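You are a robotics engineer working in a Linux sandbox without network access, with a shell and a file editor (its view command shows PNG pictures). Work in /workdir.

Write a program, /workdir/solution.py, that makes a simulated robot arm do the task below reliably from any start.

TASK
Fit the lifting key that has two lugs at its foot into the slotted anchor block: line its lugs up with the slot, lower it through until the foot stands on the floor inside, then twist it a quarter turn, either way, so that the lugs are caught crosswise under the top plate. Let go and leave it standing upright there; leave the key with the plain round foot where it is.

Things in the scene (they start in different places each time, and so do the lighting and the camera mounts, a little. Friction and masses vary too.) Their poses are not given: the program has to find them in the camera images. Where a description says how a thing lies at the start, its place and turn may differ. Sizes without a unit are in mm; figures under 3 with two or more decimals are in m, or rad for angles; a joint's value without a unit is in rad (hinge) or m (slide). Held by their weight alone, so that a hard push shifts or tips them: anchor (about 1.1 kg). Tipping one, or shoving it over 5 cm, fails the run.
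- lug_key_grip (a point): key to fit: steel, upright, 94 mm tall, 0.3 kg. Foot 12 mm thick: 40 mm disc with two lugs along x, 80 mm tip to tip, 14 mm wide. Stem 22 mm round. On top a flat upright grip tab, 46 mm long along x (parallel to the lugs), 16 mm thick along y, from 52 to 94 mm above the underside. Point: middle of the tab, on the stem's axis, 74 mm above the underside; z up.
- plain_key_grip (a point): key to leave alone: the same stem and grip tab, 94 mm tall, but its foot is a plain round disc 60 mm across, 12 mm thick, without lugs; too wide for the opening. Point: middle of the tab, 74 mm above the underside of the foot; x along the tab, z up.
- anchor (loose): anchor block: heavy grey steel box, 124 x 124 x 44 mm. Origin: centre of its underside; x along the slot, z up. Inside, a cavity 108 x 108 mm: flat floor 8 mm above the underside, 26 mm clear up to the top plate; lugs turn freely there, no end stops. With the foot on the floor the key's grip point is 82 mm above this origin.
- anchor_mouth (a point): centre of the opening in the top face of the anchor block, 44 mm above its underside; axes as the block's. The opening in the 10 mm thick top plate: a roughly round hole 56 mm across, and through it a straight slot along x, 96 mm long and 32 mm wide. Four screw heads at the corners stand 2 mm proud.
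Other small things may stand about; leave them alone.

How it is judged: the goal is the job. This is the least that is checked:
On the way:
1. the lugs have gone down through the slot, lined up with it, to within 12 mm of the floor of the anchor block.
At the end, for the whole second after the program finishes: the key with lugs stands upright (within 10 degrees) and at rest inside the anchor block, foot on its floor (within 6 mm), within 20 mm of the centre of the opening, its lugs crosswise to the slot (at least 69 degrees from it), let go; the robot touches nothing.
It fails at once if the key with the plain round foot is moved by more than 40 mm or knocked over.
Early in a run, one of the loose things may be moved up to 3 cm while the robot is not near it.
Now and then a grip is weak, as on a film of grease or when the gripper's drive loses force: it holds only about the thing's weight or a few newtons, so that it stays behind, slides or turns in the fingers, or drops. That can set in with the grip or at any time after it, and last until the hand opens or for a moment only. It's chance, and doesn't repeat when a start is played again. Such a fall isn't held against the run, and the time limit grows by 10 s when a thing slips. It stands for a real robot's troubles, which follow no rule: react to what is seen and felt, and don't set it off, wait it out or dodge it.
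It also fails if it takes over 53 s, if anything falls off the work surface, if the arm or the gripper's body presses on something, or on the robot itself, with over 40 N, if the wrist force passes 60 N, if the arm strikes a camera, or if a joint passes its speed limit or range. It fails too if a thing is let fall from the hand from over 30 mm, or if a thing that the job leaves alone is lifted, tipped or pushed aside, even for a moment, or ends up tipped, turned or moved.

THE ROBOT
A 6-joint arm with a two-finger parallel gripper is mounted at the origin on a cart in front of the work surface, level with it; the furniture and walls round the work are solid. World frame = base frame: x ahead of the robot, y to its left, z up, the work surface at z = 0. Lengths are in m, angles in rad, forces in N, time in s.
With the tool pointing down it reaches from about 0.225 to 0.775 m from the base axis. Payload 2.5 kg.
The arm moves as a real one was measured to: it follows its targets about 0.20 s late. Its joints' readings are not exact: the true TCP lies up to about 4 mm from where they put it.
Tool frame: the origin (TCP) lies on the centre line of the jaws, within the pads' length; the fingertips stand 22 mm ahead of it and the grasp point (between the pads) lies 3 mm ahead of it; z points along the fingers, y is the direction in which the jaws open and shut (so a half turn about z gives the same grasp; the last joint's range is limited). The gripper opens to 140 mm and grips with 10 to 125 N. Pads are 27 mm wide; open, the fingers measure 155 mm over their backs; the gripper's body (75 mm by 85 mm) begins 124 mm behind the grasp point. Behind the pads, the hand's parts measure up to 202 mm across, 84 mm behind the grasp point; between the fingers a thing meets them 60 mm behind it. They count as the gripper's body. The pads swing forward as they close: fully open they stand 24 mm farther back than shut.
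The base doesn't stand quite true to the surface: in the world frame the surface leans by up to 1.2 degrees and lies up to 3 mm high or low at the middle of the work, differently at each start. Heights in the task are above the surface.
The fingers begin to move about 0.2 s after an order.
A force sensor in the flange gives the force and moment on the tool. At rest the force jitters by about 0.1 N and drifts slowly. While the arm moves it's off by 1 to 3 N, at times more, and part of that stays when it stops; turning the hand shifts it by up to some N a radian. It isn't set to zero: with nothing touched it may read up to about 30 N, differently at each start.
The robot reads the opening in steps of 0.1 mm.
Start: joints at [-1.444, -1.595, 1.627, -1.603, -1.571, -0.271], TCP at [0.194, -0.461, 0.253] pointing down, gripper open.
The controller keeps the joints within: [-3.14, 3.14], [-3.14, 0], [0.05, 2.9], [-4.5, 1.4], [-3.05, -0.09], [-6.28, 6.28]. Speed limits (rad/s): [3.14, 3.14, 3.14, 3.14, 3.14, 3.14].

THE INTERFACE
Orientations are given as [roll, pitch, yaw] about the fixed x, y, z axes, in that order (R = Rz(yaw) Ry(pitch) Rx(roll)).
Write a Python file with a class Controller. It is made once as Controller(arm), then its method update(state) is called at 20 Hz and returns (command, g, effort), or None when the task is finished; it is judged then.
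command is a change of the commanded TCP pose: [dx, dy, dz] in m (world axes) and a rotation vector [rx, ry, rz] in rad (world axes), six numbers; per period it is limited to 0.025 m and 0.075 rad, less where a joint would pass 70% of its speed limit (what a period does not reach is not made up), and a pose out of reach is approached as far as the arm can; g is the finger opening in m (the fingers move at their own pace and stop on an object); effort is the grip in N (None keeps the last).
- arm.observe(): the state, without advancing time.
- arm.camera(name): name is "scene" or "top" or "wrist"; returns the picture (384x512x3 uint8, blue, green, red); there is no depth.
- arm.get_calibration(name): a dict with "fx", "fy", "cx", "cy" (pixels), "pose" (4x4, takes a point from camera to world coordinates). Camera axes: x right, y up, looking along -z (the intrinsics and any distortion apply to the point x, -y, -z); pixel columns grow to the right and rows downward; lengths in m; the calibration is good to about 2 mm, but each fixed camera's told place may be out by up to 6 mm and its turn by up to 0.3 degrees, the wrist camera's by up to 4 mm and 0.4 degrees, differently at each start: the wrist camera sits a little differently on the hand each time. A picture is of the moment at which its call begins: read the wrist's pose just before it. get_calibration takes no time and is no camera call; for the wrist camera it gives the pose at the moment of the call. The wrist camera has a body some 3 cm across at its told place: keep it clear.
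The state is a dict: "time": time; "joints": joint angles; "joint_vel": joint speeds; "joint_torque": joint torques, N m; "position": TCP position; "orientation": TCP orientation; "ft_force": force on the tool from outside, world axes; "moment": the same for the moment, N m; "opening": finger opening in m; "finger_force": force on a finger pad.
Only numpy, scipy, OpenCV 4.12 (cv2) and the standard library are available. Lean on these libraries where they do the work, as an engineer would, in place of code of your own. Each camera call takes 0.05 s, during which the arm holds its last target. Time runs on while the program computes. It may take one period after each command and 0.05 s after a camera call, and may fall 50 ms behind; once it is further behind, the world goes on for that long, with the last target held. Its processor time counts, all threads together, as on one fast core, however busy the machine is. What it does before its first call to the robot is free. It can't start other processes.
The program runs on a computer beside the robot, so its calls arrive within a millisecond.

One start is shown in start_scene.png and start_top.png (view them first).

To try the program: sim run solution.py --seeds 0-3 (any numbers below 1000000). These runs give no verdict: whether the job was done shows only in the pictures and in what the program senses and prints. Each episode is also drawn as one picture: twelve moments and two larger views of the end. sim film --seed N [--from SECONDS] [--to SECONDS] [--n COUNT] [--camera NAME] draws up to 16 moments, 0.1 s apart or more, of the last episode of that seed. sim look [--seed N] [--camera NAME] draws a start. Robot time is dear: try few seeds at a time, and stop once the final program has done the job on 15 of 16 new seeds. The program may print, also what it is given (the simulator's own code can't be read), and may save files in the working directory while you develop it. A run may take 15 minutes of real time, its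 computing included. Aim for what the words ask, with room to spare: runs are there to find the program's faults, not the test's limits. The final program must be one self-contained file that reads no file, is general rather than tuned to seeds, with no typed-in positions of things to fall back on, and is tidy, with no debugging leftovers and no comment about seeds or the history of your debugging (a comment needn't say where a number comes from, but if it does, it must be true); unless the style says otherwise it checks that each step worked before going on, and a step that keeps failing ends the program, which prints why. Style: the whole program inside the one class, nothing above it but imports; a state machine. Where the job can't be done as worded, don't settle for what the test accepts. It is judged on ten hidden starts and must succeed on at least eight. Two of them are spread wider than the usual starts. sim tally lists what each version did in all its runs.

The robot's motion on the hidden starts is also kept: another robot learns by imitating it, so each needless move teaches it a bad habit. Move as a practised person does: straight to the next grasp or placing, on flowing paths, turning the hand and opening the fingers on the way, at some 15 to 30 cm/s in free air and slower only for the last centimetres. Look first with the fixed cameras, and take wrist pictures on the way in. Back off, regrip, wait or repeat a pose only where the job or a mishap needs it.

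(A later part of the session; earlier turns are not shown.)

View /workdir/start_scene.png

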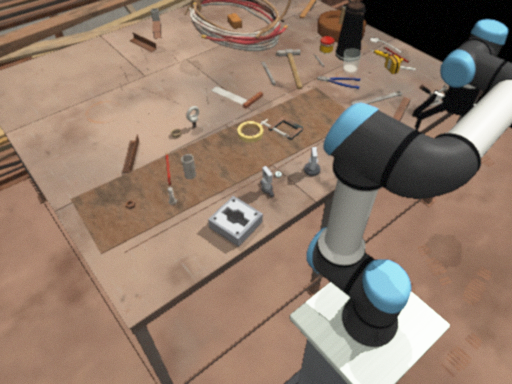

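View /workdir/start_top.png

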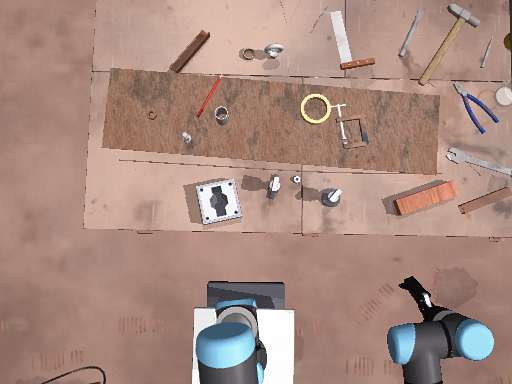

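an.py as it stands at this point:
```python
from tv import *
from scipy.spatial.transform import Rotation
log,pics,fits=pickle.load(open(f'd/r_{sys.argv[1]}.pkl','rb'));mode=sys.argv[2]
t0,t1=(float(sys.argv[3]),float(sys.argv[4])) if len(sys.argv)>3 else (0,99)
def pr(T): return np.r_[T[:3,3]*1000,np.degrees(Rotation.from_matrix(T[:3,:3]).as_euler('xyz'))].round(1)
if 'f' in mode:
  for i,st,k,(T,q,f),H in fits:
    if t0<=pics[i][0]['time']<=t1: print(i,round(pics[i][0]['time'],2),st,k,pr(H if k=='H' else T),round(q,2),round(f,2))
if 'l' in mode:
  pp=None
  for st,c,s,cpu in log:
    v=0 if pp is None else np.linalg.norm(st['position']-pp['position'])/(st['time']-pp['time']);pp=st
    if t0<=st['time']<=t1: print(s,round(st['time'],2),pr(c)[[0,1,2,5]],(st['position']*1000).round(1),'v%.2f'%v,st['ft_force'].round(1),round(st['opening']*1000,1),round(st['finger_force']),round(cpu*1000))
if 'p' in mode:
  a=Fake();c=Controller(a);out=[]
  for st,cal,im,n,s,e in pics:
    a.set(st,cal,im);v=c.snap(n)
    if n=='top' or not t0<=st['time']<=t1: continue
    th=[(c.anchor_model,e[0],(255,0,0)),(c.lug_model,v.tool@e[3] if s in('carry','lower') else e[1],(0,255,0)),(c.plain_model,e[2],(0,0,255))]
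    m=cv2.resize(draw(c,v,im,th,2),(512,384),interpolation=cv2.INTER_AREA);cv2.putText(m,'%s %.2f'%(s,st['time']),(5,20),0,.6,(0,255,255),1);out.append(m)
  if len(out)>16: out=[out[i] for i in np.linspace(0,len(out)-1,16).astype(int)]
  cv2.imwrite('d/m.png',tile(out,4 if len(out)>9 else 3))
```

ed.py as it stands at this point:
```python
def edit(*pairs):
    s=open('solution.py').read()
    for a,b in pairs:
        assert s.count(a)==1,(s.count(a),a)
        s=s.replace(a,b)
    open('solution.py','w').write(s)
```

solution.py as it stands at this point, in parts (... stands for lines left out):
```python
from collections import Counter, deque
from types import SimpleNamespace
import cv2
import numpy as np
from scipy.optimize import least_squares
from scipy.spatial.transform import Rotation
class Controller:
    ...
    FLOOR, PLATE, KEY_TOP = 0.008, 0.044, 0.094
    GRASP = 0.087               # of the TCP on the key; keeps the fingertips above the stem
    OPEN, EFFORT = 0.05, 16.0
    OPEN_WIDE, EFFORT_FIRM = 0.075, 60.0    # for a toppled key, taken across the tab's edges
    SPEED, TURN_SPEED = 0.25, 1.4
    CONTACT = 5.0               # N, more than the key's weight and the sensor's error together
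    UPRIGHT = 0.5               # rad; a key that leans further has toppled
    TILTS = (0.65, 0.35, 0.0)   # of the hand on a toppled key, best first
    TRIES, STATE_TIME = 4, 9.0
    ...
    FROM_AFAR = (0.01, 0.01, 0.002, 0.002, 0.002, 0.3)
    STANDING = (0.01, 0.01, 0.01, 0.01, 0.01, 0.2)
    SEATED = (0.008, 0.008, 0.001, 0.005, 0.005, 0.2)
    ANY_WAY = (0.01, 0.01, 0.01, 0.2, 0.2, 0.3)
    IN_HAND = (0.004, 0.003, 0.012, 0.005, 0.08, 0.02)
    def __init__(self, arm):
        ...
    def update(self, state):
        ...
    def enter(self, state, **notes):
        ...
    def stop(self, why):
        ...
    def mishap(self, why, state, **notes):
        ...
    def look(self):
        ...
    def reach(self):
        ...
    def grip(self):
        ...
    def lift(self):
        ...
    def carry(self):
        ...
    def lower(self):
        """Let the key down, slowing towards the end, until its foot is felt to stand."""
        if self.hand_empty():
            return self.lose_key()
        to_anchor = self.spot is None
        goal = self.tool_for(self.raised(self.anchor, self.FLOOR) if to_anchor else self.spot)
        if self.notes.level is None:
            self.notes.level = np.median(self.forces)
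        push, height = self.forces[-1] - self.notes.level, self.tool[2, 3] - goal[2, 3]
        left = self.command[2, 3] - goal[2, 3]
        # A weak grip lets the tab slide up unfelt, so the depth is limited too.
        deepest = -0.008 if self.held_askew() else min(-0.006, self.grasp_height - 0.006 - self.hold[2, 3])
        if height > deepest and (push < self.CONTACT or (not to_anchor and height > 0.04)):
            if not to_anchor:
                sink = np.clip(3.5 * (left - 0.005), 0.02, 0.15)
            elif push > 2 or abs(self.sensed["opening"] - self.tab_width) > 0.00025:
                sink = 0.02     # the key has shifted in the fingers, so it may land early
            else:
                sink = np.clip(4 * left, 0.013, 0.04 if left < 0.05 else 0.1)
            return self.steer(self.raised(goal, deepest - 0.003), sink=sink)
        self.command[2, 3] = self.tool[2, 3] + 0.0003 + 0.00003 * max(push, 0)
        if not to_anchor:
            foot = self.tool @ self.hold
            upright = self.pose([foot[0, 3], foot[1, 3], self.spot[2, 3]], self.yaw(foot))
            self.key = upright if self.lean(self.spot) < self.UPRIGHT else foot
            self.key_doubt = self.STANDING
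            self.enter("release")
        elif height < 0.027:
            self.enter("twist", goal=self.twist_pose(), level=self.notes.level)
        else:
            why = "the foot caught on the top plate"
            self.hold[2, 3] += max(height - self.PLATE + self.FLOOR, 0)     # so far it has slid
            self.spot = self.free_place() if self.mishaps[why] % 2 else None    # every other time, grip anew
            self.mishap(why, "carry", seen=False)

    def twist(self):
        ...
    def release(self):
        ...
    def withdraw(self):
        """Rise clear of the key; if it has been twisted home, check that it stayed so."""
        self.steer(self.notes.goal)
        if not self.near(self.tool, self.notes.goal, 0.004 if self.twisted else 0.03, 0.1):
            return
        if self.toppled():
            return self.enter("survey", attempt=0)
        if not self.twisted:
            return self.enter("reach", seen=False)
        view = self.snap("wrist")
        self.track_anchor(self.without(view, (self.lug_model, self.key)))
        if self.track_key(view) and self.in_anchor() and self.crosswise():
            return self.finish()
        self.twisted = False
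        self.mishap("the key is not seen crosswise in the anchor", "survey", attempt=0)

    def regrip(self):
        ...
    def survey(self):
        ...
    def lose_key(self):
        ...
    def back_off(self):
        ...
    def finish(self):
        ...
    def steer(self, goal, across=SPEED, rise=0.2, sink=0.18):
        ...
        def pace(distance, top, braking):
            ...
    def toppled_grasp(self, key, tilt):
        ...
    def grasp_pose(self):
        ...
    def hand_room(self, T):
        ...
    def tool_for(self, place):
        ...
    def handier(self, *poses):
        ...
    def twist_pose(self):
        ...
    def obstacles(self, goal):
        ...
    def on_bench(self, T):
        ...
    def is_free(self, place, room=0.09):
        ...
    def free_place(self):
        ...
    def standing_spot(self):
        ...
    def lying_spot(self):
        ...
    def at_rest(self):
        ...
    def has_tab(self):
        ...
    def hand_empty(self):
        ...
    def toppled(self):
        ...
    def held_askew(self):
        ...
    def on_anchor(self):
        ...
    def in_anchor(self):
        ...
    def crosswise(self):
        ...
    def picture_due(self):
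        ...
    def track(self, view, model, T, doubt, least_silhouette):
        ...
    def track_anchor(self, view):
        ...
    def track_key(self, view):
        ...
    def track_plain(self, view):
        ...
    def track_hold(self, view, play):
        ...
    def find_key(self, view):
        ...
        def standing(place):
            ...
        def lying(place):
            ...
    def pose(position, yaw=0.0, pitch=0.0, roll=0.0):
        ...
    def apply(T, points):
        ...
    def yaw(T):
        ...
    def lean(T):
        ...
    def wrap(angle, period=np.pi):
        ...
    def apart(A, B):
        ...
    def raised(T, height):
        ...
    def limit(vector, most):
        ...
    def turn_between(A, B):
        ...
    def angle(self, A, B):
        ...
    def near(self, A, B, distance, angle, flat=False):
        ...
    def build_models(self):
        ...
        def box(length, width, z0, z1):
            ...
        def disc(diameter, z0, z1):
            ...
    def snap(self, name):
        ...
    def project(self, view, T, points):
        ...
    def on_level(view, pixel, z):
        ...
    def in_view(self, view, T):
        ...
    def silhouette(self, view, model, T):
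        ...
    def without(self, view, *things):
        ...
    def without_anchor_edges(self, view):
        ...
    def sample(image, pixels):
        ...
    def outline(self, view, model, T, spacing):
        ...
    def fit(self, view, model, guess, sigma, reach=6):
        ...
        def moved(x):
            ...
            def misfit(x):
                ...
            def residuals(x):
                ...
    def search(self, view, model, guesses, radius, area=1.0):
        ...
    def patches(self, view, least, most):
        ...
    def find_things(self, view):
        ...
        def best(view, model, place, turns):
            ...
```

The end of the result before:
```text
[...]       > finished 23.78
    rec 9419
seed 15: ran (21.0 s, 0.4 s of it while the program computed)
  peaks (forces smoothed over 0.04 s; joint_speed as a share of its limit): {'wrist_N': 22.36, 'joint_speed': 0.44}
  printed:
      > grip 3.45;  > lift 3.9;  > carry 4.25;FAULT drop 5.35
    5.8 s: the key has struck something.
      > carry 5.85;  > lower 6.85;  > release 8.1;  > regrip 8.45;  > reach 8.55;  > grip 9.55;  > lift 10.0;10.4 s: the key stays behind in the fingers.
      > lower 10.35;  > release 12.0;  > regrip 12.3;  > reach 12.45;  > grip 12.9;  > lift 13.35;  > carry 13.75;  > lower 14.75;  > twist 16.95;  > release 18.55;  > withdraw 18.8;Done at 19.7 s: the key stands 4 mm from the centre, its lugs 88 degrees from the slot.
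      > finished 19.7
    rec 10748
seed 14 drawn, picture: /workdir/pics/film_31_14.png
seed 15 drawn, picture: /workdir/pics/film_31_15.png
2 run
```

```bash
cd /workdir; python3 an.py 49184 lf 2.7 3.7; python3 an.py 10748 lf 9.9 10.8;python3 an.py 59990 lf 25.7 26.6 | grep -v " [AP] "; python3 - <<'E'
from ed import edit
edit(("""        deepest = -0.008 if self.held_askew() else min(-0.006, self.grasp_height - 0.006 - self.hold[2, 3])
""","""        deepest = -0.006 if self.held_askew() or self.spot is self.key else -0.006 - max(self.hold[2, 3] - self.grasp_height, 0)
"""),("0.004 if self.twisted else 0.03","0.007 if self.twisted else 0.03"))
edit(("""        deepest = -0.006 if self.held_askew() or self.spot is self.key else -0.006 - max(self.hold[2, 3] - self.grasp_height, 0)
""","""        deepest = -0.01 if self.held_askew() else -0.006
        if not self.held_askew() and self.spot is not self.key:
            deepest -= max(self.hold[2, 3] - self.grasp_height, 0)
"""))
E
sed -n 1,560p solution.py
```

```text
6 2.82 lift H [  -0.3   -0.7   90.3 -179.7   -0.6 -179.9] 0.7 0.55
7 3.12 lift H [   0.1   -0.9  100.3 -179.5   -0.5  180. ] 0.71 0.59
grip 2.72 [ 460.9 -313.5   93.3  -30.3] [ 460.9 -313.6   93.7] v0.00 [ 3.5 15.1  5.7] 15.3 12 0
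grip 2.77 [ 460.9 -313.5   93.3  -30.3] [ 460.9 -313.6   93.7] v0.00 [ 4.1 15.7  0.8] 15.2 19 0
lift 2.82 [ 460.9 -313.5  103.3  -30.3] [ 461.  -313.6   93.7] v0.00 [ 4.  16.1  1.1] 15.2 19 45
lift 2.92 [ 460.9 -313.5  108.3  -30.3] [ 461.  -313.7   93.6] v0.00 [ 5.1 14.8 -2.1] 15.2 19 0
lift 2.97 [ 460.9 -313.5  113.3  -30.3] [ 460.8 -313.5   94.2] v0.01 [ 5.2 14.4 -7.2] 15.2 18 0
lift 3.02 [ 460.9 -313.5  118.3  -30.3] [ 460.7 -313.4   96.7] v0.05 [ 4.8 14.  -6.9] 15.2 17 0
lift 3.07 [ 460.9 -313.5  123.3  -30.3] [ 460.8 -313.5  100.5] v0.07 [ 4.8 14.5 -5.7] 15.2 16 0
lift 3.12 [ 460.9 -313.5  123.3  -30.3] [ 460.8 -313.5  104.8] v0.09 [ 4.7 14.5 -5.8] 15.1 16 50
lower 3.22 [ 460.8 -314.4  121.   -30.4] [ 461.  -313.6  113.8] v0.09 [ 4.6 14.9 -5. ] 14.9 16 0
lower 3.27 [ 460.7 -314.8  119.2  -30.4] [ 461.  -313.6  117.1] v0.07 [ 5.3 15.5 -5.2] 14.8 16 3
lower 3.32 [ 460.7 -315.1  117.6  -30.4] [ 461.  -313.7  119.2] v0.04 [ 5.3 15.5 -4.6] 14.4 16 2
lower 3.37 [ 460.7 -315.3  116.3  -30.4] [ 461.  -313.9  120. ] v0.02 [ 4.9 15.3 -5.1] 14.0 16 0
lower 3.42 [ 460.7 -315.3  115.3  -30.4] [ 461.  -314.1  119.9] v0.01 [ 5.4 15.9 -2. ] 14.0 16 0
lower 3.47 [ 460.7 -315.4  114.3  -30.4] [ 460.9 -314.5  119.3] v0.01 [ 5.  15.9 -1.8] 14.0 20 3
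lower 3.52 [ 460.7 -315.4  113.3  -30.4] [ 460.9 -314.8  118.5] v0.02 [ 4.9 16.3 -1.2] 14.0 23 3
lower 3.57 [ 460.7 -315.4  112.3  -30.4] [ 460.9 -315.   117.5] v0.02 [ 5.3 16.3 -0.9] 14.0 25 0
lower 3.62 [ 460.7 -315.4  111.3  -30.4] [ 460.9 -315.1  116.5] v0.02 [ 5.5 16.2 -1. ] 14.3 24 1
lower 3.67 [ 460.7 -315.4  110.3  -30.4] [ 460.8 -315.2  115.4] v0.02 [ 5.8 15.9 -1.3] 14.8 18 2
21 10.05 lift H [ -0.   -4.1  87.9 179.3   0.2 179.7] 0.61 0.6
22 10.3 lift H [  0.2  -4.3  93.6 179.5   0.4 179.8] 0.64 0.65
grip 9.9 [482.   88.8  82.7 -26.6] [482.   88.7  82.9] v0.00 [-4.4 -2.2  5.8] 27.7 0 1
grip 9.95 [482.   88.8  82.7 -26.6] [482.1  88.6  82.9] v0.00 [-3.5 -3.   2.8] 15.5 15 1
grip 10.0 [482.   88.8  82.7 -26.6] [482.   88.8  82.7] v0.01 [-4.3 -2.3  5.6] 15.3 20 1
lift 10.05 [482.   88.8  92.7 -26.6] [482.   88.8  82.7] v0.00 [-4.5 -2.2  6.1] 15.3 20 55
lift 10.15 [482.   88.8  97.7 -26.6] [482.   88.8  82.7] v0.00 [-4.7 -2.4  5.8] 15.3 20 1
lift 10.2 [482.   88.8 102.7 -26.6] [481.8  88.8  83.4] v0.02 [-4.1 -1.8  3.1] 15.3 19 0
lift 10.25 [482.   88.8 107.7 -26.6] [481.8  88.8  86.1] v0.05 [-4.5 -2.6  4.6] 15.3 18 1
lift 10.3 [482.   88.8 107.7 -26.6] [481.9  88.8  89.9] v0.08 [-5.3 -2.5  4.1] 15.3 16 29
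lower 10.4 [481.1  87.7 105.1 -26.7] [482.1  88.7  98.4] v0.09 [-5.3 -2.4  4.6] 15.3 13 0
lower 10.45 [480.6  87.  102.9 -26.7] [482.2  88.7 101.7] v0.07 [-4.4 -3.5  5.2] 15.3 12 0
lower 10.5 [480.2  86.6 101.2 -26.7] [482.2  88.6 103.7] v0.04 [-4.5 -2.5  5.5] 15.3 12 0
lower 10.55 [480.   86.3  99.7 -26.7] [481.9  88.3 104.4] v0.02 [-4.5 -1.9  5.4] 15.3 11 1
lower 10.6 [479.9  86.2  98.5 -26.8] [481.6  87.9 104.1] v0.01 [-3.7 -2.2  7.5] 15.3 12 1
lower 10.65 [479.9  86.2  97.5 -26.8] [481.2  87.5 103.3] v0.02 [-4.2 -1.4  6.8] 15.3 12 0
lower 10.7 [479.8  86.1  96.5 -26.8] [480.9  87.2 102.2] v0.02 [-3.3 -1.7  7.2] 15.3 13 0
lower 10.75 [479.8  86.1  95.5 -26.8] [480.6  86.9 101. ] v0.03 [-3.9 -1.4  7.2] 15.3 13 0
lower 10.8 [479.8  86.1  94.5 -26.8] [480.4  86.7  99.8] v0.02 [-4.1 -1.   7.4] 15.3 14 2
37 25.75 lift H [  -0.4    1.8   89.8 -179.8   -0.5  179.9] 0.67 0.62
38 26.05 lift H [  -0.4    1.6   89.9 -179.9   -0.5  179.8] 0.66 0.61
39 26.35 carry H [   0.7    1.8  109.2 -179.8   -1.2  179.8] 0.66 0.63
grip 25.7 [ 556.1   24.6   89.5 -167.6] [556.1  24.6  89.8] v0.00 [ 0.4 29.6 11.5] 15.2 21 0
lift 25.75 [ 556.1   24.6   99.5 -167.6] [556.1  24.6  89.8] v0.00 [-0.2 29.7 12.1] 15.2 21 33
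lift 25.85 [ 556.1   24.6  104.5 -167.6] [556.1  24.6  89.8] v0.00 [-0.  29.7 11.9] 15.2 21 1
lift 25.9 [ 556.1   24.6  109.5 -167.6] [555.8  24.6  90.3] v0.01 [ 0.  29.2  2. ] 15.2 20 0
lift 25.95 [ 556.1   24.6  114.5 -167.6] [555.6  24.7  92.7] v0.05 [ 0.8 29.7  2.7] 15.2 20 1
lift 26.0 [ 556.1   24.6  119.5 -167.6] [555.7  24.6  96.4] v0.08 [ 0.6 29.5  2.5] 15.2 20 0
lift 26.05 [ 556.1   24.6  129.5 -167.6] [555.8  24.6 100.7] v0.09 [ 0.8 28.8  2.6] 15.2 20 38
carry 26.15 [ 556.1   27.5  135.1 -168.4] [555.9  24.6 109.8] v0.09 [ 0.8 29.7  3.8] 15.2 20 0
carry 26.2 [ 556.2   33.4  140.9 -170.2] [555.9  24.6 113.9] v0.08 [ 0.4 29.2  2.9] 15.2 20 0
carry 26.25 [ 556.3   42.4  146.7 -172.7] [555.8  24.9 118.8] v0.10 [ 1.3 28.6  2.2] 15.2 20 1
carry 26.3 [ 556.4   53.9  151.5 -176.2] [556.   26.  124.3] v0.11 [ 0.2 27.9  6.7] 15.2 19 3
carry 26.35 [ 556.4   53.9  151.5 -176.2] [556.2  28.7 130.1] v0.13 [ 0.7 27.3  6.8] 15.0 16 29
lower 26.45 [ 556.4   53.9  151.5 -176.2] [556.6  39.4 141. ] v0.15 [ 0.8 29.7  8.8] 0.1 0 0
regrip 26.5 [ 556.4   53.9  151.5 -176.2] [556.7  44.3 144.9] v0.13 [ 1.6 30.1  8.8] 0.0 0 0
regrip 26.55 [ 556.4   53.9  151.5 -176.2] [556.7  47.8 147.4] v0.09 [ 1.6 29.4  7.8] 0.0 0 0
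regrip 26.6 [ 556.4   53.9  151.5 -176.2] [556.6  50.1 149. ] v0.06 [ 1.1 30.   7.6] 0.0 0 0
from collections import Counter, deque
from types import SimpleNamespace

import cv2
import numpy as np
from scipy.optimize import least_squares
from scipy.spatial.transform import Rotation


class Controller:
    """Puts the lug key through the anchor's slot and twists it a quarter turn.

    A state machine:  look > reach > grip > lift > carry > lower > twist > release > withdraw.
    A key that slides in the fingers is set down (lower > release > regrip) and gripped anew.
    A key that is lost is searched for (survey) and, if it has toppled, stood up first.
    Poses are 4x4 matrices; a thing's origin is the centre of its underside.
    """

    # Heights above a thing's underside.
    FLOOR, PLATE, KEY_TOP = 0.008, 0.044, 0.094
    GRASP = 0.087               # of the TCP on the key; keeps the fingertips above the stem
    OPEN, EFFORT = 0.05, 16.0
    OPEN_WIDE, EFFORT_FIRM = 0.075, 60.0    # for a toppled key, taken across the tab's edges
    SPEED, TURN_SPEED = 0.25, 1.4
    CONTACT = 5.0               # N, more than the key's weight and the sensor's error together
    UPRIGHT = 0.5               # rad; a key that leans further has toppled
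    TILTS = (0.65, 0.35, 0.0)   # of the hand on a toppled key, best first
    TRIES, STATE_TIME = 4, 9.0

    # Doubt about a pose, along and about the thing's own axes.
    FROM_AFAR = (0.01, 0.01, 0.002, 0.002, 0.002, 0.3)
    STANDING = (0.01, 0.01, 0.01, 0.01, 0.01, 0.2)
    SEATED = (0.008, 0.008, 0.001, 0.005, 0.005, 0.2)
    ANY_WAY = (0.01, 0.01, 0.01, 0.2, 0.2, 0.3)
    IN_HAND = (0.004, 0.003, 0.012, 0.005, 0.08, 0.02)

    def __init__(self, arm):
        self.arm = arm
        self.build_models()
        self.steel_limit = None
        self.top_view = None
        self.anchor = self.key = self.plain = None
        self.key_doubt = self.STANDING
        self.home = None            # where the key first stood
        self.hold = None            # the key in the tool frame
        self.tab_width = None       # the opening as the key is lifted
        self.spot = None            # where to set the key down, if not in the anchor
        self.grasp_height, self.tilt = self.GRASP, None
        self.plain_seen = False
        self.twisted = False
        self.command = None         # the commanded TCP pose
        self.velocity, self.turn_rate = np.zeros(3), 0.0
        self.opening, self.effort = self.OPEN, self.EFFORT
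        self.forces, self.squeezes = deque(maxlen=5), deque(maxlen=5)
        self.last_step = self.last_picture = 0.0
        self.idle = 0               # periods since the command last changed
        self.mishaps = Counter()
        self.time = 0.0
        self.enter("look")

    # ------------------------------------------------------------- state machine

    def update(self, state):
        self.time, self.sensed = state["time"], state
        self.tool = self.pose(state["position"], *state["orientation"][::-1])
        self.forces.append(state["ft_force"][2])
        self.squeezes.append(state["finger_force"])
        if self.command is None or (self.at_rest() and not self.near(self.tool, self.command, 0.003, 0.02)):
            self.command = self.tool.copy()
        before = self.command.copy()
        if self.time - self.entered > self.STATE_TIME:
            self.stop(f"the step '{self.state}' did not finish")
        if self.state != "finished":
            getattr(self, self.state)()
        if self.state == "finished":
            return None
        step = np.r_[self.command[:3, 3] - before[:3, 3], self.turn_between(before, self.command)]
        self.last_step = self.time
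        if np.abs(step).max() > 1e-4:
            self.idle = 0
        else:
            self.idle += 1
            self.velocity, self.turn_rate = np.zeros(3), 0.0
        return step, self.opening, self.effort

    def enter(self, state, **notes):
        """Switch state; `notes` is the new state's own memory."""
        self.state, self.entered, self.notes = state, self.time, SimpleNamespace(**notes)
        self.idle = 0

    def stop(self, why):
        print(f"Giving up at {self.time:.1f} s: {why}.")
        self.enter("finished")

    def mishap(self, why, state, **notes):
        print(f"{self.time:.1f} s: {why}.")
        self.mishaps[why] += 1
        if self.mishaps[why] >= self.TRIES:
            self.stop(f"{why}, {self.TRIES} times")
        else:
            self.enter(state, **notes)

    def look(self):
        """Find everything in the top picture."""
        view = self.snap("top")
        things = self.find_things(view)
        if things is None:
            return self.mishap("the top camera does not show the anchor and both keys", "look")
        self.anchor, self.key, self.plain = things
        self.top_view = self.without(view, (self.lug_model, self.key))
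        self.enter("reach", seen=False)

    def reach(self):
        """Glide over the key and down round its tab, correcting from wrist pictures."""
        notes, toppled = self.notes, self.toppled()
        self.opening, self.effort = (self.OPEN_WIDE, self.EFFORT_FIRM) if toppled else (self.OPEN, self.EFFORT)
        goal = self.grasp_pose()
        away, high = self.apart(self.tool, goal), self.tool[2, 3] - goal[2, 3] > 0.04
        if away < 0.22 and self.picture_due() and (high or not (toppled or self.on_anchor())):
            view = self.snap("wrist")
            self.track_plain(view)
            found = self.track_key(view)
            if away < 0.07 and (found or (high and not toppled and not self.on_anchor())):
                notes.seen = found
            goal = self.grasp_pose()

        # The target height is a funnel that lets the fingers down only as they come into line.
        distance, height = self.apart(self.command, goal), self.command[2, 3] - goal[2, 3]
        ready = notes.seen and self.sensed["opening"] > self.opening - 0.008
        off = max(distance / 0.008, self.angle(self.command, goal) / 0.1) if ready else 1.0
        hover = max(0.05, self.plain[2, 3] + self.KEY_TOP + 0.045 - goal[2, 3])
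        funnel = min(hover * min(off, 1) + 0.3 * distance, max(hover, height))
        self.steer(self.raised(goal, funnel), sink=np.clip(4 * height, 0.02, 0.18) if toppled else 0.18)
        if not toppled or height > 0.02:
            notes.level = np.median(self.forces)
        if toppled and self.forces[-1] - getattr(notes, "level", np.inf) > self.CONTACT:
            self.command[2, 3] = self.tool[2, 3] + 0.003    # the fingertips have met the bench
            self.enter("grip", width=np.inf)
        elif off < 1 and self.near(self.command, goal, 0.002, 0.02) \
                and self.near(self.tool, goal, 0.007 if toppled else 0.015, 0.1):
            self.enter("grip", width=np.inf)
        elif not notes.seen and self.at_rest():
            self.mishap("the key is not where it was", "survey", attempt=0)

    def grip(self):
        """Close the fingers and check that they have the tab."""
        self.opening = 0.0
        width, previous = self.sensed["opening"], self.notes.width
        self.notes.width = width
        if self.time - self.entered < 0.3 or abs(width - previous) > 0.0005:
            return
        if not ((0.036 if self.tilt else 0.018) < width < 0.053 if self.toppled() else self.has_tab()):
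            if self.time - self.entered > 0.7:
                if width > 0.016 and not self.toppled():    # on the stem or the collar
                    self.grasp_height = min(self.grasp_height + 0.005, self.GRASP + 0.01)
                self.mishap("the fingers did not close on the tab", "regrip")
            return
        self.hold = np.linalg.inv(self.tool) @ self.key
        if self.home is None:
            self.home = self.key
        self.spot = None
        if self.toppled():
            self.spot = self.standing_spot() if self.tilt else self.lying_spot()
        if self.in_anchor():
            self.enter("twist", goal=self.twist_pose(), level=np.median(self.forces))
        else:
            self.enter("lift", start=self.tool, pictured=False)

    def lift(self):
        """Start straight up, and see that the key comes along before moving sideways."""
        if self.hand_empty():
            return self.lose_key()
        self.tab_width = self.sensed["opening"]
        risen = self.tool[2, 3] - self.notes.start[2, 3]
        if self.held_askew():
            if risen > 0.06:
                self.enter("carry", seen=False)
        elif not self.notes.pictured:
            self.track_hold(self.snap("wrist"), 0.0)
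            self.notes.pictured = True
        elif risen > 0.007:
            if self.track_hold(self.snap("wrist"), 0.0045) and not self.on_anchor():
                self.spot = self.key
                return self.mishap("the key stays behind in the fingers", "lower", level=None)
            self.enter("carry", seen=False)
        self.steer(self.raised(self.command, 0.05), rise=0.16 if self.held_askew() else 0.1)

    def carry(self):
        """Bring the key over the slot (or over `spot`), high enough for whatever is on the way."""
        if self.hand_empty():
            return self.lose_key()
        if self.forces[-1] - np.median(self.forces) > 2 * self.CONTACT and self.time - self.entered > 0.3:
            self.back_off()
            if not self.held_askew():
                self.hold[2, 3] = max(self.hold[2, 3], self.KEY_TOP + 0.02)     # it may hang from the fingertips
                self.spot = self.free_place()
            return self.mishap("the key has struck something", "carry", seen=False)
        if self.picture_due() and not self.held_askew():
            view = self.snap("wrist")
            if self.track_hold(view, 0.008):
                below = self.on_bench(self.pose(0.12 * self.velocity) @ self.command @ self.hold)
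< truncated lines 260-333 >
..., self.yaw(foot))
        self.key_doubt = self.SEATED
        if self.hand_empty():
            return self.mishap("the key has left the fingers", "regrip")
        self.steer(goal)
        if self.angle(self.tool, goal) > 0.06:
            return
        self.track_anchor(self.without(self.snap("wrist"), (self.lug_model, foot)))
        self.twisted = self.has_tab() and self.crosswise()
        self.opening = self.OPEN
        if self.twisted:
            self.enter("release")
        else:
            self.mishap("the key did not turn in the anchor", "regrip")

    def release(self):
        """Open the fingers, then leave the key or grip it again."""
        askew = self.held_askew()
        self.opening = self.OPEN_WIDE if askew else self.OPEN
        if self.sensed["opening"] > self.opening - (0.01 if askew else 0.025):
            if self.twisted or askew:
                self.enter("withdraw", goal=self.raised(self.command, 0.07))
            else:
                self.enter("regrip")

    def withdraw(self):
        """Rise clear of the key; if it has been twisted home, check that it stayed so."""
        self.steer(self.notes.goal)
        if not self.near(self.tool, self.notes.goal, 0.007 if self.twisted else 0.03, 0.1):
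            return
        if self.toppled():
            return self.enter("survey", attempt=0)
        if not self.twisted:
            return self.enter("reach", seen=False)
        view = self.snap("wrist")
        self.track_anchor(self.without(view, (self.lug_model, self.key)))
        if self.track_key(view) and self.in_anchor() and self.crosswise():
            return self.finish()
        self.twisted = False
        self.mishap("the key is not seen crosswise in the anchor", "survey", attempt=0)

    def regrip(self):
        """Open the fingers and look whether the key stands where it is thought to."""
        self.opening = self.OPEN_WIDE if self.toppled() else self.OPEN
        self.steer(self.command)
        if self.sensed["opening"] < self.opening - 0.003:
            return
        if not self.toppled() and self.track_key(self.snap("wrist")):
            self.enter("reach", seen=True)
        else:
            self.enter("survey", attempt=0)

    def survey(self):
        """Rise and search for the key round where it was last known; failing that, from higher
        up and further back along the way it came."""
        attempt, centre, yaw = self.notes.attempt, self.key[:3, 3], self.yaw(self.command)
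        if attempt and self.home is not None:
            centre = centre + self.limit(self.home[:3, 3] - centre, 0.08 * attempt)
            yaw += self.wrap(np.arctan2(centre[1], centre[0]) - yaw)
        goal = self.pose(centre, yaw) @ self.pose([-0.05, 0, 0], roll=np.pi)
        goal[2, 3] = self.anchor[2, 3] + 0.2 + 0.04 * attempt
        below = goal[2, 3] - self.command[2, 3]
        self.steer(self.raised(self.command, below) if below > 0.05 + 0.04 * attempt else goal)
        if not self.near(self.tool, goal, 0.01, 0.1):
            return
        if not self.find_key(self.snap("wrist")):
            self.mishap("the key cannot be found", "survey", attempt=attempt + 1)
        elif self.in_anchor() and self.crosswise():
            self.finish()
        elif not self.toppled():
            self.enter("reach", seen=self.on_anchor())
        else:
            self.tilt = next((tilt for tilt in self.TILTS
                              if self.hand_room(self.toppled_grasp(self.key, tilt)) > 0.004), None)
            if self.tilt is None:
                return self.stop("the toppled key lies too close to another thing to be picked up")
            self.enter("reach", seen=True)

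    def lose_key(self):
        """Take the key to be standing below the hand, and go and check."""
        self.key, self.key_doubt = self.on_bench(self.tool @ self.hold), self.STANDING
        if self.apart(self.key, self.anchor) < 0.015:
            self.key[2, 3], self.key_doubt = self.anchor[2, 3] + self.FLOOR, self.SEATED
        self.opening = self.OPEN
        self.back_off()
        self.mishap("the key has left the fingers", "regrip")

    def back_off(self):
        """Cancel the descent that the arm has yet to follow."""
        self.command[2, 3] = max(self.command[2, 3], self.tool[2, 3] + 0.004)
        self.velocity[2] = 0.0

    def finish(self):
        across = np.degrees(abs(self.wrap(self.yaw(self.key) - self.yaw(self.anchor))))
        print(f"Done at {self.time:.1f} s: the key stands {1000 * self.apart(self.key, self.anchor):.0f} mm "
              f"from the centre, its lugs {across:.0f} degrees from the slot.")
        self.enter("finished")

    # -------------------------------------------------------- motion and planning

    def steer(self, goal, across=SPEED, rise=0.2, sink=0.18):
        """Move the commanded pose one period towards `goal`, with smooth starts and stops."""
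        def pace(distance, top, braking):
            return min(top, np.hypot(np.sqrt(2 * braking * distance), 0.1 * braking) - 0.1 * braking)

        dt = np.clip(self.time - self.last_step, 0.05, 0.1)
        error, turn = goal[:3, 3] - self.command[:3, 3], self.turn_between(self.command, goal)
        distance, angle = np.linalg.norm(error[:2]) + 1e-9, np.linalg.norm(turn) + 1e-9
        wanted = np.r_[error[:2] / distance * pace(distance, across, 0.6),
                       np.sign(error[2]) * pace(abs(error[2]), rise if error[2] > 0 else sink, 0.8)]
        self.velocity = self.velocity + self.limit(self.limit(wanted, self.SPEED) - self.velocity, 1.2 * dt)
        tilting = np.linalg.norm(turn[:2]) > 0.2
        self.turn_rate = min(pace(angle, 1.0 if tilting else self.TURN_SPEED, 5.0), self.turn_rate + 6.0 * dt)
        spin = Rotation.from_rotvec(turn / angle * min(self.turn_rate * dt, 0.074))
        self.command = self.command.copy()
        self.command[:3, 3] += self.limit(self.velocity * dt, 0.0245)
        self.command[:3, :3] = spin.as_matrix() @ self.command[:3, :3]

    def toppled_grasp(self, key, tilt):
        """The TCP pose on a lying key: across the tab's edges with the hand tilted, so that it
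        can stand the key up, or (tilt 0) from straight above by the collar, just to move it."""
        point, depth = (self.apply(key, [0, 0, 0.068]), 0.019) if tilt else (self.apply(key, [0, 0, 0.035]), 0.012)
        point[2] = max(point[2], self.on_bench(key)[2, 3] + 0.014)
        return self.pose(point, np.arctan2(key[1, 2], key[0, 2]), tilt, np.pi) @ self.pose([0, 0, -depth])

    def grasp_pose(self):
        """The TCP pose for gripping the key; a standing one is taken by the tab's flats."""
        if self.toppled():
            grasp = self.toppled_grasp(self.key, self.tilt)
        else:
            key = self.key if self.lean(self.key) > 0.06 else self.pose(self.key[:3, 3], self.yaw(self.key))
            grasp = key @ self.pose([0, 0, self.grasp_height], roll=np.pi)
        return self.handier(grasp, grasp @ self.pose([0, 0, 0], np.pi))

    def hand_room(self, T):
        """The least distance from the wide-open fingers at T to the plain key and the anchor."""
        fingers = self.apply(T, [[x, y * (0.05 + 0.45 * max(back - 0.02, 0)), -back] for x in (-0.014, 0.014)
                                 for y in (-1, -0.7, 0.7, 1) for back in np.linspace(-0.022, 0.098, 7)])
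        plain = self.apply(np.linalg.inv(self.plain), fingers)
        anchor = self.apply(np.linalg.inv(self.anchor), fingers)
        return min(np.maximum(np.linalg.norm(plain[:, :2], axis=1) - 0.03, plain[:, 2] - self.KEY_TOP).min(),
                   np.maximum(np.abs(anchor[:, :2]).max(1) - 0.062, anchor[:, 2] - self.PLATE).min())

    def tool_for(self, place):
        """The TCP pose that stands the held key on `place`, either way round."""
        grasp = np.linalg.inv(self.hold)
        if self.held_askew():
            return place @ grasp
        place = self.pose(place[:3, 3], self.yaw(place))
        return self.handier(place @ grasp, place @ self.pose([0, 0, 0], np.pi) @ grasp)

    def handier(self, *poses):
        """The pose that needs the least turning of the wrist, allowing for the base's swing."""
        swing = np.arctan2(poses[0][1, 3], poses[0][0, 3]) - np.arctan2(self.command[1, 3], self.command[0, 3])
        carried = self.pose([0, 0, 0], swing / 2) @ self.command
        return min(poses, key=lambda T: self.angle(carried, T))

    def twist_pose(self):
        """The commanded pose turned crosswise to the slot, towards the middle of the wrist's
        range, and drawn to the middle of the hole if the key stands off it."""
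        short = self.wrap(self.yaw(self.anchor) + np.pi / 2 - self.yaw(self.command))
        if abs(short) > 1.3 and short * self.sensed["joints"][5] < 0:
            short -= np.sign(short) * np.pi
        goal = self.command.copy()
        goal[:3, :3] = self.pose([0, 0, 0], short)[:3, :3] @ goal[:3, :3]
        off_centre = (self.anchor - self.command @ self.hold)[:2, 3]
        if np.linalg.norm(off_centre) > 0.004:
            goal[:3, 3] += [*off_centre, 0.001]
        return goal

    def obstacles(self, goal):
        """For each thing on the carried key's way: the height that its foot must have there,
        and the distance still to go before it."""
        radius = 0.15 if self.held_askew() else 0.075 if self.plain_seen else 0.115
        anchor_radius = 0.13 if self.spot is None else min(0.13, self.apart(self.anchor, goal) - 0.01)
        things = [(self.plain, self.KEY_TOP + 0.014, min(radius, self.apart(self.plain, goal) - 0.015)),
                  (self.anchor, self.PLATE + 0.003, anchor_radius)]
        way = goal[:2, 3] - self.command[:2, 3]
        for T, top, radius in things:
            to_thing = T[:2, 3] - self.command[:2, 3]
            ahead = np.clip(to_thing @ way / (way @ way + 1e-12), 0, 1)
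            if np.linalg.norm(to_thing - ahead * way) < radius:
                yield T[2, 3] + top, max(np.linalg.norm(to_thing) - radius, 0)

    def on_bench(self, T):
        """An upright pose on the bench below T; its height lies between the two that are known."""
        home = self.key if self.home is None else self.home
        to_home, to_anchor = self.apart(T, home), self.apart(T, self.anchor)
        z = (home[2, 3] * to_anchor + self.anchor[2, 3] * to_home) / (to_home + to_anchor)
        return self.pose([T[0, 3], T[1, 3], z], self.yaw(T))

    def is_free(self, place, room=0.09):
        """Whether the key can stand there, clear of the other things and of any small steel."""
        grid = np.mgrid[-0.045:0.046:0.005, -0.045:0.046:0.005, 0:1].reshape(3, -1).T
        steel = self.sample(self.top_view.steel, self.project(self.top_view, place, grid)[None])
        return (steel > 0.5).sum() < 3 and self.apart(place, self.plain) > room and self.apart(place, self.anchor) > 0.13

    def free_place(self):
        """The nearest free place on the line from the key's first place to the anchor."""
        yaw = self.yaw(self.tool @ self.hold)
        places = [self.on_bench(self.pose(self.home[:3, 3] + share * (self.anchor - self.home)[:3, 3], yaw))
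                  for share in np.linspace(0, 1, 21)]
        places.sort(key=lambda T: self.apart(T, self.tool))
        return next((T for T in places if self.is_free(T, 0.12)), self.home)

    def standing_spot(self):
        """Where to stand a toppled key, with the hand leaning across the arm's plane."""
        place = self.free_place()
        pointing = self.hold[2, :3]     # the fingers' direction in the key's frame
        across = np.arctan2(place[1, 3], place[0, 3]) + np.pi / 2 - np.arctan2(pointing[1], pointing[0])
        return min((self.pose(place[:3, 3], across + half) for half in (0, np.pi)),
                   key=lambda T: self.angle(self.command, T @ np.linalg.inv(self.hold)))

    def lying_spot(self):
        """Where to lay a cramped key, turned as little as gives the tilted hand room."""
        place = self.free_place()
        offset = self.key.copy()
        offset[:3, 3] -= [*self.apply(self.key, [0, 0, self.KEY_TOP / 2])[:2], self.on_bench(self.key)[2, 3]]
        spots = [self.pose(place[:3, 3], turn) @ offset for turn in (0, 0.6, -0.6, 1.2, -1.2)]
        return max(spots, key=lambda T: min(self.hand_room(self.toppled_grasp(T, self.TILTS[0])), 0.02))

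    def at_rest(self):
        return self.idle > 10

    def has_tab(self):
        return 0.012 < self.sensed["opening"] < 0.0175

    def hand_empty(self):
        return self.sensed["opening"] < 0.012 or max(self.squeezes) < 0.3

    def toppled(self):
        return self.lean(self.key) > self.UPRIGHT

    def held_askew(self):
        """Whether the key was picked up toppled."""
        return self.hold[2, 2] > -np.cos(self.UPRIGHT)

    def on_anchor(self):
        return self.apart(self.key, self.anchor) < 0.075

    def in_anchor(self):
        return (self.apart(self.key, self.anchor) < 0.02 and self.lean(self.key) < 0.15
                and self.key[2, 3] - self.anchor[2, 3] < self.FLOOR + 0.014)

    def crosswise(self):
        return abs(self.wrap(self.yaw(self.key) - self.yaw(self.anchor))) > np.radians(78)

    # ------------------------------------------------------- keeping track of things

    def picture_due(self):
        return self.time - self.last_picture > 0.22

    def track(self, view, model, T, doubt, least_silhouette):
        """A thing's pose near T, or None. If it is not found at once, it may have been moved."""
        if not self.in_view(view, T):
            return None
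        for wide in (False, True):
            guess = T
            if wide:
                turned = [T @ self.pose([0, 0, 0], yaw) for yaw in (0, -0.25, 0.25)]
                guess = self.search(view, model, turned, 0.05)[0][1]
            found, share, silhouette = self.fit(view, model, guess, doubt)
            if silhouette > 0.85 or (share > 0.6 and silhouette > least_silhouette):
                return found
        return None

    def track_anchor(self, view):
        found = self.track(view, self.anchor_model, self.anchor, self.STANDING, 0.45)
        if found is not None:
            self.anchor = found
        return found is not None

    def track_key(self, view):
        if self.on_anchor():
            model = self.head_model if self.in_anchor() else self.lug_model
            found, share, _ = self.fit(self.without_anchor_edges(view), model, self.key, self.key_doubt)
            found = found if share > 0.65 else None
        else:
            found = self.track(view, self.lug_model, self.key, self.key_doubt, 0.55)
        if found is not None:
            self.key = found
        return found is not None

    def track_plain(self, view):
        if not self.plain_seen and self.apart(view.tool, self.plain) < 0.2 and self.in_view(view, self.plain):
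            guess = self.search(view, self.plain_model, [self.plain], 0.045)[0][1]
```

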